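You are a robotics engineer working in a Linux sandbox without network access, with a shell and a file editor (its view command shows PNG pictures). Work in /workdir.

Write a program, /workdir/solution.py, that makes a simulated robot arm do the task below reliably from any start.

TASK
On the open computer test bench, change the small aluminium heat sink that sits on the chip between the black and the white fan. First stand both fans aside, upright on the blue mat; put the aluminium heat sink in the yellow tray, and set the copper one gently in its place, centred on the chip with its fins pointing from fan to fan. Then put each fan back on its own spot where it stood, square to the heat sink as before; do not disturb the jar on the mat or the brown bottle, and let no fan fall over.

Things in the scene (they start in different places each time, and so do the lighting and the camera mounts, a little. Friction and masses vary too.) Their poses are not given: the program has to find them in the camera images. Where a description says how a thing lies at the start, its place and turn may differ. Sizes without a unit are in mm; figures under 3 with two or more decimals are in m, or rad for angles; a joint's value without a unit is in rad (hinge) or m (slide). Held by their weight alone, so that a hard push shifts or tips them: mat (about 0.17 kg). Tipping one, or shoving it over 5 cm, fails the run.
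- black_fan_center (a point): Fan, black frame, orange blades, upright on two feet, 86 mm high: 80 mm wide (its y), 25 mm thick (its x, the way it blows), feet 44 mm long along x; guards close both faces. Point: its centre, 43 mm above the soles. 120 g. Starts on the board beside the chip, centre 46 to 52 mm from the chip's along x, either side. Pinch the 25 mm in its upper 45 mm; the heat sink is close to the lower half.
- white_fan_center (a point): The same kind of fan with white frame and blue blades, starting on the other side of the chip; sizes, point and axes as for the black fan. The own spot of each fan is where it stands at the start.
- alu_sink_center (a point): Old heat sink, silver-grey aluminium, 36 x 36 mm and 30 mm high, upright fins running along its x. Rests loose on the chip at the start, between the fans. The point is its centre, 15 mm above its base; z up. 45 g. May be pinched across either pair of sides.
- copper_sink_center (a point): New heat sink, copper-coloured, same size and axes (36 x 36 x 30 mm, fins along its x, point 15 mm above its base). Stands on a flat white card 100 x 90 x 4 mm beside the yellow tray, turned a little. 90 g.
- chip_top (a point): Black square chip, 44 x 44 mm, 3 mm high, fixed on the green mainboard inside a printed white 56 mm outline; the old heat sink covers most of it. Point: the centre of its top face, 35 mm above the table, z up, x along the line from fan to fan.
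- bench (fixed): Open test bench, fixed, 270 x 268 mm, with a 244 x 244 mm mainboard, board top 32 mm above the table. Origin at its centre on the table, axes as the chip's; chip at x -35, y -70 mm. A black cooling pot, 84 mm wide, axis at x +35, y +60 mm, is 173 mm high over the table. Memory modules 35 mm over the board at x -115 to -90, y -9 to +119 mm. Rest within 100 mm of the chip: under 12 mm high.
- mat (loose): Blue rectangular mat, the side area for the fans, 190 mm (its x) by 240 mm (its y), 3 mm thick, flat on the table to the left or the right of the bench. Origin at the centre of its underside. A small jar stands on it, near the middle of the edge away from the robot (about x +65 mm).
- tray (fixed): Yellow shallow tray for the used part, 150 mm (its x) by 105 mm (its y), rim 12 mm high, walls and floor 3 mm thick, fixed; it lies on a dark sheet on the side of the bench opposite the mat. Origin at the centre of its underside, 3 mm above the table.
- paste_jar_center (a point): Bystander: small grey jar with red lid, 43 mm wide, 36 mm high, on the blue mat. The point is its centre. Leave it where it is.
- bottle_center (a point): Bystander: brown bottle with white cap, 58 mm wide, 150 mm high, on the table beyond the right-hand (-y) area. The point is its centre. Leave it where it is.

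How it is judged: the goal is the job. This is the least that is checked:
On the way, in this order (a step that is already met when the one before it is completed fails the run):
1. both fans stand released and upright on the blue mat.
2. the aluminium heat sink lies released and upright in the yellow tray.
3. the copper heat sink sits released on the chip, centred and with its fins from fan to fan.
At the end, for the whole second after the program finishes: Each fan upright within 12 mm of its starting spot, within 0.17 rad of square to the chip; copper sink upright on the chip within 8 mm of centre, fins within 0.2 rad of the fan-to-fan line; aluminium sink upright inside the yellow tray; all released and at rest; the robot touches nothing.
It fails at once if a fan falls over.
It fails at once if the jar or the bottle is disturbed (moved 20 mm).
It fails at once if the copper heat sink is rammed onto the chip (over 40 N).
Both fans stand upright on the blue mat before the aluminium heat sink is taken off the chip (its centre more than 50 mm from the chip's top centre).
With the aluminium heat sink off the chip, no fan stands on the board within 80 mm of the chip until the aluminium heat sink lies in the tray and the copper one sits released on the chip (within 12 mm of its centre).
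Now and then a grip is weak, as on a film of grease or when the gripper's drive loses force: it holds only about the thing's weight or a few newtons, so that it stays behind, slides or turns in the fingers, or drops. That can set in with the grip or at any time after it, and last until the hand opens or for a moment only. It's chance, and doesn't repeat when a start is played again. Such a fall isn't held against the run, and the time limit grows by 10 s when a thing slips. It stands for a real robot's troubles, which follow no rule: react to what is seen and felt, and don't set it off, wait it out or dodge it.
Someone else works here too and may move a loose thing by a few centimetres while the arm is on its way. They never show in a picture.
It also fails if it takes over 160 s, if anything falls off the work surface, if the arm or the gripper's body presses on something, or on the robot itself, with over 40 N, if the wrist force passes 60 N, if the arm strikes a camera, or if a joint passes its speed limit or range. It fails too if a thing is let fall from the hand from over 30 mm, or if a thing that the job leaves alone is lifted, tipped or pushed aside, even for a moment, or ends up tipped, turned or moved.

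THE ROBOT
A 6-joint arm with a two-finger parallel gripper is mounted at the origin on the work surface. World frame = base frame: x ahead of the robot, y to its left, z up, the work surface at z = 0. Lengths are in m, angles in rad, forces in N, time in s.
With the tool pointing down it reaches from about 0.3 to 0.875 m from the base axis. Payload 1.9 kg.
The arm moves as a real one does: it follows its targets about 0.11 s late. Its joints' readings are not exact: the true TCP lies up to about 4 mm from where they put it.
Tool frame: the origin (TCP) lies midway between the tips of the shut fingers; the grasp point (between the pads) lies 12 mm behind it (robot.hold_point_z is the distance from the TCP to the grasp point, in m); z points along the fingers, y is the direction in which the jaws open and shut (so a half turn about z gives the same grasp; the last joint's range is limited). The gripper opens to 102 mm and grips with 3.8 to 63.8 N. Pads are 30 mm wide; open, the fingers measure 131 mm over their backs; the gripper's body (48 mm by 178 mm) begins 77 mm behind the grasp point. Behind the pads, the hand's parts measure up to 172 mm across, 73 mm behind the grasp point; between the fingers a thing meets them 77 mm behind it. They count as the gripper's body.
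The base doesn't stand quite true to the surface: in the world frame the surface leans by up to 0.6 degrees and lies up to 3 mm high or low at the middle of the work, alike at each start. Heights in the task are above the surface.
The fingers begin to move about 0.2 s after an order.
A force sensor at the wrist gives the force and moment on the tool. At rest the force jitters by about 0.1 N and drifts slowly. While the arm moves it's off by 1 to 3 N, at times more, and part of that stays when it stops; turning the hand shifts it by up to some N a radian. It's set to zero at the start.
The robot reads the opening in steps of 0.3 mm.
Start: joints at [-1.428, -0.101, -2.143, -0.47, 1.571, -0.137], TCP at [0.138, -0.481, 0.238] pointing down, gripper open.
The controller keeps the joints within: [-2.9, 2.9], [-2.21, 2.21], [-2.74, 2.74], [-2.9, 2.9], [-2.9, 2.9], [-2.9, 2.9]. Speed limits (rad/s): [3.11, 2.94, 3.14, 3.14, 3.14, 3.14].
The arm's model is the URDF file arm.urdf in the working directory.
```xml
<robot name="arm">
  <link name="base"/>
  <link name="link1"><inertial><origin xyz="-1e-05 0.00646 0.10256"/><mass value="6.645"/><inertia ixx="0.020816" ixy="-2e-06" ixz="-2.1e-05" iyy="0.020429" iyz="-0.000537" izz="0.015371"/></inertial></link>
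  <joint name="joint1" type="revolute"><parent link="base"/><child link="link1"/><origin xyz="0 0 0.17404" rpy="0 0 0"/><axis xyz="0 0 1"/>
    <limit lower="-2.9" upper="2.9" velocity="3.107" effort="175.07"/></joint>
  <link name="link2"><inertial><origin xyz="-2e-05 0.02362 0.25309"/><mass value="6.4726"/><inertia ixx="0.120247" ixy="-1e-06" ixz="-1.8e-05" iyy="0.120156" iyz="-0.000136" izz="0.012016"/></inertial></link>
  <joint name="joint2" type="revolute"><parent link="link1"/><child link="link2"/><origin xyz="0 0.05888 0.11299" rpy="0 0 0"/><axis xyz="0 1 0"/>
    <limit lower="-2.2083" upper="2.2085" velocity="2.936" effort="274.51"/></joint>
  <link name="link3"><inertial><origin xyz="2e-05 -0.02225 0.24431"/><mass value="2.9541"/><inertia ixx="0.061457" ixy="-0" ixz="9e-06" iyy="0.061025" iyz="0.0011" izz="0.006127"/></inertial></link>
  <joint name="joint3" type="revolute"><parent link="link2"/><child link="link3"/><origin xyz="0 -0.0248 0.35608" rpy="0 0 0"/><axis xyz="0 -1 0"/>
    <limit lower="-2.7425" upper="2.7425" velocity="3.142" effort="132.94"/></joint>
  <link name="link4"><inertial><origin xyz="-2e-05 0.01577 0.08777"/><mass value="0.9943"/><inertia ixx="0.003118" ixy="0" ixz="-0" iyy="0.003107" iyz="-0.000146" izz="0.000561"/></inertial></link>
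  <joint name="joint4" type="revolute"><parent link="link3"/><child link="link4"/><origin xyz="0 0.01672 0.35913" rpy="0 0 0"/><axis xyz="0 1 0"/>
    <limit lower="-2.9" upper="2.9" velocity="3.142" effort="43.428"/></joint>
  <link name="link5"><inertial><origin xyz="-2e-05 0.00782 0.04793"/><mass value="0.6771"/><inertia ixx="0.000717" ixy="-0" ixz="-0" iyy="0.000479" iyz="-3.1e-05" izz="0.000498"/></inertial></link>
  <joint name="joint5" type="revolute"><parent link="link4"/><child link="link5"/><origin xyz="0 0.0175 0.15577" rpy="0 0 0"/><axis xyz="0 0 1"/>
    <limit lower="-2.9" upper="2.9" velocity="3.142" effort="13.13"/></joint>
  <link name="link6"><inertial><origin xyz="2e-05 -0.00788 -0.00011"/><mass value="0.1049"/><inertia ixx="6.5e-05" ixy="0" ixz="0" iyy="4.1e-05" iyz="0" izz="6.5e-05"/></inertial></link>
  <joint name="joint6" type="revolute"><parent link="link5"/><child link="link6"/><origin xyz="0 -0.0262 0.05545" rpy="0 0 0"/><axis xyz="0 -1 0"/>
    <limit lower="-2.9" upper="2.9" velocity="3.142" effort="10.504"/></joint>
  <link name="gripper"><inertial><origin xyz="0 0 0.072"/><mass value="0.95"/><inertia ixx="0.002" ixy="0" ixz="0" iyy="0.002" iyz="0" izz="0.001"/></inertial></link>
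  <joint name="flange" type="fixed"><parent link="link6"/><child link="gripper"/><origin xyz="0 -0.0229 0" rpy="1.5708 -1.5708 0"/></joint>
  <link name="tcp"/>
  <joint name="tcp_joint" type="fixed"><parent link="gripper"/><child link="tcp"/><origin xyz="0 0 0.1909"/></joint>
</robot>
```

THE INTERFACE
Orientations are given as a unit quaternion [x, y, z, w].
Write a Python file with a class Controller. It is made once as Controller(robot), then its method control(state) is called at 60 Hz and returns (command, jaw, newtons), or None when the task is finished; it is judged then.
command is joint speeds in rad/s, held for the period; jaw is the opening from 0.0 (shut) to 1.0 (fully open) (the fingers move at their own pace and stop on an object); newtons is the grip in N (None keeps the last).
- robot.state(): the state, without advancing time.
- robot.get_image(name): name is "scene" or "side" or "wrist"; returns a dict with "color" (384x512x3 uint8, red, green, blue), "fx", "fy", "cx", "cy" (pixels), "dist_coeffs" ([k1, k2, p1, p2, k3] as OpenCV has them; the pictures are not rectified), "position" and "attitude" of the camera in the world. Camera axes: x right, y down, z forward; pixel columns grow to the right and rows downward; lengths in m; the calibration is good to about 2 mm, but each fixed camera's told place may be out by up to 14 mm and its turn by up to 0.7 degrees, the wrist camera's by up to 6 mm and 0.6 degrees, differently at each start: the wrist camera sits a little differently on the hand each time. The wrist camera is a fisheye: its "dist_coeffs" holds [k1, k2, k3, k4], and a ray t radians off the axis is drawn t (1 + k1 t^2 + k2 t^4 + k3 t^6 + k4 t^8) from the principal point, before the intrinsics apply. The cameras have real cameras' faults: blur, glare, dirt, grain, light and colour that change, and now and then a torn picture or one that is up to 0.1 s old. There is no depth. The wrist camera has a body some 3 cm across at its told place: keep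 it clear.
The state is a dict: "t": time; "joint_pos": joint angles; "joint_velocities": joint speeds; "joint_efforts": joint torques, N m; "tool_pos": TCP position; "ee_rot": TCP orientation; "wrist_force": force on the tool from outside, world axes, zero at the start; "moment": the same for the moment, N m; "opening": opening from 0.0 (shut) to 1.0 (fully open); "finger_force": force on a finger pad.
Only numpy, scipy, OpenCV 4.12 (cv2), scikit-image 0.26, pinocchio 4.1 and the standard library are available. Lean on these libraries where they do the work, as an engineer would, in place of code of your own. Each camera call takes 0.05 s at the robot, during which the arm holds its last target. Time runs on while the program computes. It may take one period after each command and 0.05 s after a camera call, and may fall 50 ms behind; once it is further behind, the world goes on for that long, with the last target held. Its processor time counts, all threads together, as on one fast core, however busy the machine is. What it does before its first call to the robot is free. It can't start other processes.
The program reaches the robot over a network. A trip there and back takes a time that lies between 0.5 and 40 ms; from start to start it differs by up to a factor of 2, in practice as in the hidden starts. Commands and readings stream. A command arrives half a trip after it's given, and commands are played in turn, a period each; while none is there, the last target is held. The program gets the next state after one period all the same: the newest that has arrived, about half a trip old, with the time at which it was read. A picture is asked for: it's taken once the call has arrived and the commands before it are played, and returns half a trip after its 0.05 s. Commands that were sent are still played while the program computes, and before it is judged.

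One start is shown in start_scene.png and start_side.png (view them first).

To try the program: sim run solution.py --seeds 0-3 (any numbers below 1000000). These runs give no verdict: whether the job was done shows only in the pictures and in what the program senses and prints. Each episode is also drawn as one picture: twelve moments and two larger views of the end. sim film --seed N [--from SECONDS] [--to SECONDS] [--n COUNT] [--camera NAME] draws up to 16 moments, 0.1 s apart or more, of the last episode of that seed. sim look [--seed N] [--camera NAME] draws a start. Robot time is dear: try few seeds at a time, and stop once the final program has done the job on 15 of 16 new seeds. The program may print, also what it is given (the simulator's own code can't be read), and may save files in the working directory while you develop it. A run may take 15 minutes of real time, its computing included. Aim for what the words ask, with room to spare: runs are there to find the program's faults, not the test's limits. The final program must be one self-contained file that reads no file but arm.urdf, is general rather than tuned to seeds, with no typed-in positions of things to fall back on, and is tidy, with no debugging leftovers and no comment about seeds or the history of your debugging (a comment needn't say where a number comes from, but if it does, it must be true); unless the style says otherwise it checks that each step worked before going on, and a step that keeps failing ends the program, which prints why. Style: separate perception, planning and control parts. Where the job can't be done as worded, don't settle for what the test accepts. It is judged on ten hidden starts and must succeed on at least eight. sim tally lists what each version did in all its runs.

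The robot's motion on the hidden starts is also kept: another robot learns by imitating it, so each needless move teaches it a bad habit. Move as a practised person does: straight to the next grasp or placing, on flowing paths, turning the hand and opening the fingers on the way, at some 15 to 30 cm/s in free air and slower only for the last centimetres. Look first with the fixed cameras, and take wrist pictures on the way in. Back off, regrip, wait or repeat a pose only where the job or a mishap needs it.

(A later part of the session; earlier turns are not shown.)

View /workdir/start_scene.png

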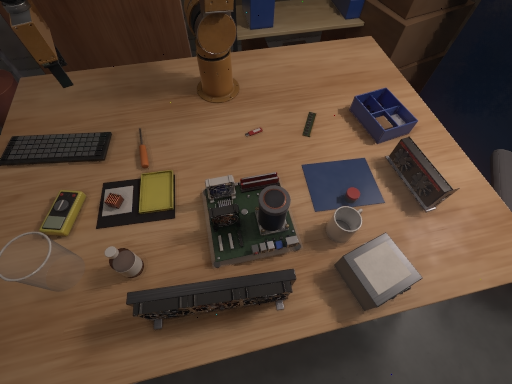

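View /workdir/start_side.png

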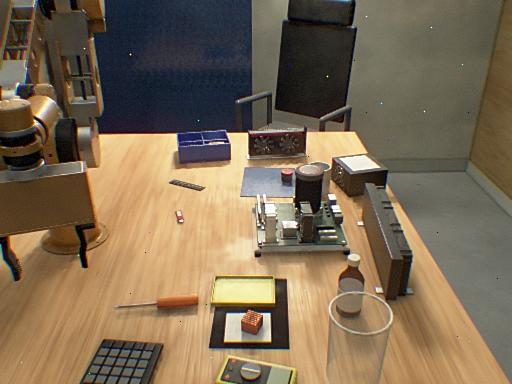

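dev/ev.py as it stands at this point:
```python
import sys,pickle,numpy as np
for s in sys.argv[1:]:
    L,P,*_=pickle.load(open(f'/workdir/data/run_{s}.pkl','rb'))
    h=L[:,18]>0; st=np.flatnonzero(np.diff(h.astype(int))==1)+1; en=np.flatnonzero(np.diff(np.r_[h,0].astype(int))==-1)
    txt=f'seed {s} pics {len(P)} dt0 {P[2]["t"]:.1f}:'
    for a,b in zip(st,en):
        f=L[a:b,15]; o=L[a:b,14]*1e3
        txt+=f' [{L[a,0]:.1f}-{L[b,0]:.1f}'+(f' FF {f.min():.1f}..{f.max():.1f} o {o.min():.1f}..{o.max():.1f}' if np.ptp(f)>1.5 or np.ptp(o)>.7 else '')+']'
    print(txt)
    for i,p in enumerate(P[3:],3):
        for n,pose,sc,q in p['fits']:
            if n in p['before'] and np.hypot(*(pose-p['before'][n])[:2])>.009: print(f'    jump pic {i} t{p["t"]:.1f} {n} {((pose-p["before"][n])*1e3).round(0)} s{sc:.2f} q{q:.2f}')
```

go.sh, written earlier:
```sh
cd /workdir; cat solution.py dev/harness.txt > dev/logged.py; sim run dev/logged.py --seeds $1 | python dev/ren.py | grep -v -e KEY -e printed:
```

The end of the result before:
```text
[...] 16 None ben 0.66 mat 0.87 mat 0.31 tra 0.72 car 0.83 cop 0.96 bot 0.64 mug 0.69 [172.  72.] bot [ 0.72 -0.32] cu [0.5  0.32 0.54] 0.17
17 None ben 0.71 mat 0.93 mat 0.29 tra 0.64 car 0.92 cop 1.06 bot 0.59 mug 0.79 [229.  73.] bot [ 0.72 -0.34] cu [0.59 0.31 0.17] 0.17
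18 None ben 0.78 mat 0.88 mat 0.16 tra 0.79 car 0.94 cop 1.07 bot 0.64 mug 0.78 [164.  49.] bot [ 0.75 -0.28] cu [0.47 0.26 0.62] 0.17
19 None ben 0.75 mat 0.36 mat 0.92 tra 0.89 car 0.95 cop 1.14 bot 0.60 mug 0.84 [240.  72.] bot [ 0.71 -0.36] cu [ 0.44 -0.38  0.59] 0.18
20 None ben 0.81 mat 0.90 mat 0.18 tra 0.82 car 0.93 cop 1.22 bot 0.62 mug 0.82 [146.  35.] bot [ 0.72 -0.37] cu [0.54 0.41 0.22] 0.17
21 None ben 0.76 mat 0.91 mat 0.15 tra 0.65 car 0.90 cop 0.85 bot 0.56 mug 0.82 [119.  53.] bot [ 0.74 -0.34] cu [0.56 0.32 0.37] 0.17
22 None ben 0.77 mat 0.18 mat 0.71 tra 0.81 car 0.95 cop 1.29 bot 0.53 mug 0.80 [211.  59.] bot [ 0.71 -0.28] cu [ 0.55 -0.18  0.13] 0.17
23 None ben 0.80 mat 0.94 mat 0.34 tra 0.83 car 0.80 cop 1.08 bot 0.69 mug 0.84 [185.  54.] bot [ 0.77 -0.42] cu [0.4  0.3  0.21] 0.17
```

```bash
cd /workdir; sed -i 's/| grep -v -e KEY -e printed:/| grep -v -e KEY -e printed: -e picture: | sed "s\/peaks (.*): \/\/"/' dev/go.sh; bash dev/go.sh 2,6,10,12-20; python dev/ev.py 2 6 10 12 13 14 15 16 17 18 19 20
```

```text
seed 2: ran (47.28 s, 0.21 s of it while the program computed)
  {'wrist_N': 12.64, 'joint_speed': 0.27}
    Done.
    whi z-0.1 e-0.0+0.2 -0.01 | bla z-0.9 e-0.9-0.3 -0.02 | alu z+1.1 e+0.1-0.8 -0.01 | cop z+0.1 e-0.5+0.3 +0.01 | bla z+1.7 e+0.4-1.1 +0.00 | whi z+0.8 e-0.3+0.2 -0.00
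    homes {'whi': [-49.4, 1.3], 'bla': [52.0, 1.3]}
    end at 46.0
seed 6: ran (48.0 s, 0.19 s of it while the program computed)
  {'wrist_N': 10.98, 'joint_speed': 0.52}
    Done.
    whi z-0.3 e-0.2+0.5 -0.01 | bla z-1.2 e-0.3-2.2 -0.02 | alu z-0.4 e+0.7-1.7 +0.00 | cop z-3.6 e-0.2-1.2 -0.01 | bla z+1.7 e+0.7+2.8 -0.00 | whi z+1.0 e-0.0+0.1 +0.01
    homes {'whi': [-52.0, 4.1], 'bla': [46.8, -4.1]}
    end at 46.7
seed 10: ran (43.77 s, 0.21 s of it while the program computed)
  {'wrist_N': 10.17, 'joint_speed': 0.31}
    Done.
    bla z+1.1 e-0.6+1.1 -0.00 | whi z-0.1 e-0.3-0.3 +0.00 | alu z-1.9 e+0.4-0.5 +0.01 | cop z-3.7 e-0.5+0.2 +0.03 | whi z+0.8 e-0.1-1.5 -0.00 | bla z-0.4 e-1.3-1.4 -0.01
    homes {'bla': [-50.4, -1.1], 'whi': [46.0, 0.9]}
    end at 42.5
seed 12: ran (43.87 s, 0.22 s of it while the program computed)
  {'wrist_N': 10.52, 'joint_speed': 0.29}
    Done.
    whi z+1.5 e-0.1-0.6 -0.00 | bla z+0.4 e-1.2-1.2 +0.00 | alu z-0.5 e+0.8+0.1 +0.02 | cop z+1.4 e+0.1-1.1 +0.02 | bla z+0.5 e-0.6-2.1 -0.00 | whi z-0.7 e-0.1-0.9 +0.00
    homes {'whi': [-51.9, -2.1], 'bla': [46.0, 2.2]}
    end at 42.5
seed 13: ran (45.18 s, 0.13 s of it while the program computed)
  {'wrist_N': 12.17, 'joint_speed': 0.27}
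    Done.
    whi z-0.4 e+0.2-1.1 -0.01 | bla z-1.3 e-0.9-2.2 +0.02 | alu z+1.6 e+0.4-0.3 +0.01 | cop z-0.3 e+0.0-1.5 -0.01 | bla z+2.1 e+0.9+0.1 -0.02 | whi z+1.3 e-0.1-0.3 +0.01
    homes {'whi': [-51.1, -0.2], 'bla': [49.7, -3.0]}
    end at 43.9
seed 14: ran (47.04 s, 0.21 s of it while the program computed)
  {'wrist_N': 9.12, 'joint_speed': 0.52}
    17.9 s, aluminium sink: the grip is weak, squeezing harder
    18.2 s, aluminium sink: it slipped from the fingers
    Done.
    bla z+1.2 e-0.4+0.7 +0.00 | whi z-0.1 e-0.0-0.7 -0.01 | alu z-1.1 e+0.3-0.3 +0.01 | cop z+2.0 e-3.8-0.4 -0.02 | whi z+0.8 e+0.1-0.9 -0.00 | bla z-0.4 e-1.2-1.4 +0.01
    homes {'bla': [-50.9, 0.8], 'whi': [46.6, 0.3]}
    end at 45.7
seed 15: ran (43.75 s, 0.15 s of it while the program computed)
  {'wrist_N': 12.25, 'joint_speed': 0.28}
    Done.
    bla z+1.6 e-0.9+3.7 +0.00 | whi z+0.2 e-0.2-1.1 -0.00 | alu z-0.2 e+0.6-0.5 +0.02 | cop z+1.3 e-0.1-1.8 -0.00 | whi z+0.5 e-0.5-1.5 -0.01 | bla z-0.7 e-2.5-2.1 -0.01
    homes {'bla': [-50.8, -1.6], 'whi': [47.8, -3.0]}
    end at 42.4
seed 16: ran (43.71 s, 0.19 s of it while the program computed)
  {'wrist_N': 14.82, 'joint_speed': 0.46}
    Done.
    whi z+1.2 e-0.1-0.7 -0.01 | bla z-0.2 e-1.1-0.5 +0.02 | alu z+0.2 e+0.3+0.5 +0.02 | cop z+0.8 e+0.4-0.3 -0.03 | bla z+1.1 e-1.6+2.8 +0.01 | whi z-0.2 e-0.2-1.2 +0.00
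    homes {'whi': [-51.4, 1.4], 'bla': [47.8, -3.5]}
    end at 42.4
seed 17: ran (43.39 s, 0.14 s of it while the program computed)
  {'wrist_N': 10.86, 'joint_speed': 0.25}
    Done.
    bla z+0.9 e-0.2-0.4 -0.01 | whi z-0.2 e-0.3-1.3 +0.00 | alu z-0.3 e+0.1-0.7 -0.01 | cop z+0.8 e-0.1-0.6 -0.02 | whi z+1.0 e-0.1-0.3 -0.00 | bla z-0.3 e-1.5+1.3 +0.02
    homes {'bla': [-50.8, 0.2], 'whi': [49.6, -0.1]}
    end at 42.1
seed 18: ran (43.63 s, 0.14 s of it while the program computed)
  {'wrist_N': 10.34, 'joint_speed': 0.54}
    Done.
    bla z+1.4 e-0.9-1.7 -0.02 | whi z+0.0 e-0.0-0.2 -0.01 | alu z-1.5 e+0.7-0.4 +0.01 | cop z+2.2 e+0.1-0.2 +0.01 | whi z+0.7 e-0.0-0.4 -0.00 | bla z-0.6 e-1.7-0.7 -0.00
    homes {'bla': [-52.0, 2.0], 'whi': [46.8, -4.3]}
    end at 42.3
seed 19: ran (51.94 s, 0.16 s of it while the program computed)
  {'wrist_N': 10.94, 'joint_speed': 0.53}
    30.2 s, copper sink: it does not stand on its spot
    Done.
    bla z-0.3 e-0.4-2.7 -0.01 | whi z-1.0 e-0.7-0.4 +0.00 | alu z-0.0 e+0.3-0.2 -0.01 | cop z+0.4 e-0.7-0.7 -0.01 | whi z+1.7 e+0.2-0.5 -0.00 | bla z+1.0 e-1.3+0.8 -0.00
    homes {'bla': [-52.0, 2.6], 'whi': [47.9, -0.9]}
    end at 50.6
seed 20: ran (49.99 s, 0.13 s of it while the program computed)
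  {'wrist_N': 13.07, 'joint_speed': 0.45}
    29.2 s, copper sink: it does not stand on its spot
    Done.
    whi z+1.3 e-0.1-1.4 +0.00 | bla z-0.0 e-0.2-1.3 +0.00 | alu z-0.1 e+0.2-0.3 +0.00 | cop z+0.4 e-0.2-0.6 -0.00 | bla z+0.7 e+0.5+0.3 +0.01 | whi z-0.5 e-0.2-1.2 +0.00
    homes {'whi': [-50.4, -3.6], 'bla': [50.1, -5.0]}
    end at 48.7
12 run
seed 2 pics 21 dt0 2.6: [4.4-8.0] [12.6-16.4] [20.4-23.5] [26.5-29.2] [33.2-36.8] [41.3-44.7]
    jump pic 12 t22.2 tray [ -3. -11.   0.  -3.] s0.69 q0.87
seed 6 pics 21 dt0 2.8: [4.6-8.3] [12.9-16.7] [20.7-23.3] [26.2-29.9] [33.9-37.5] [42.0-45.4]
seed 10 pics 21 dt0 2.8: [4.6-7.6] [11.6-14.4] [17.8-21.3] [24.3-28.2] [31.6-34.2] [38.2-41.2]
seed 12 pics 21 dt0 2.9: [4.7-7.8] [11.9-14.7] [18.1-21.5] [24.4-28.0] [31.5-34.1] [38.2-41.3]
    jump pic 14 t22.9 copper sink [-9. 10. -0. 17.] s0.99 q0.90
seed 13 pics 21 dt0 2.2: [3.9-7.5] [11.9-15.7] [19.6-22.3] [25.2-27.6] [31.5-34.9] [39.3-42.6]
seed 14 pics 23 dt0 2.7: [4.5-7.5] [11.6-14.4] [17.8-18.2 FF 1.7..15.0 o 35.9..35.9] [20.8-24.7] [27.7-31.0] [34.9-37.5] [41.5-44.5]
seed 15 pics 21 dt0 2.4: [4.2-7.3] [11.4-14.2] [17.6-21.1] [24.1-27.9] [31.4-34.1] [38.1-41.2]
seed 16 pics 21 dt0 2.8: [4.6-7.6] [11.7-14.5] [17.9-21.6] [24.5-27.8] [31.6-34.2] [38.1-41.1]
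seed 17 pics 21 dt0 2.7: [4.5-7.5] [11.6-14.4] [17.8-21.6] [24.5-27.8] [31.3-33.9] [37.9-40.8]
    jump pic 12 t20.2 tray [  3.  12.   0. -31.] s0.30 q1.00
seed 18 pics 21 dt0 2.6: [4.4-7.5] [11.6-14.5] [17.9-21.6] [24.6-27.5] [31.3-34.0] [38.0-41.1]
    jump pic 12 t20.1 tray [-9.  4. -0. -4.] s0.37 q1.00
seed 19 pics 26 dt0 2.7: [4.5-8.0] [12.5-16.2] [20.1-22.9] [25.8-29.1] [32.4-34.4] [38.2-41.7] [46.1-49.4]
seed 20 pics 26 dt0 2.5: [4.3-7.4] [11.4-14.2] [17.6-21.0] [24.0-28.0] [32.6-34.3] [37.8-40.4] [44.4-47.4]
```

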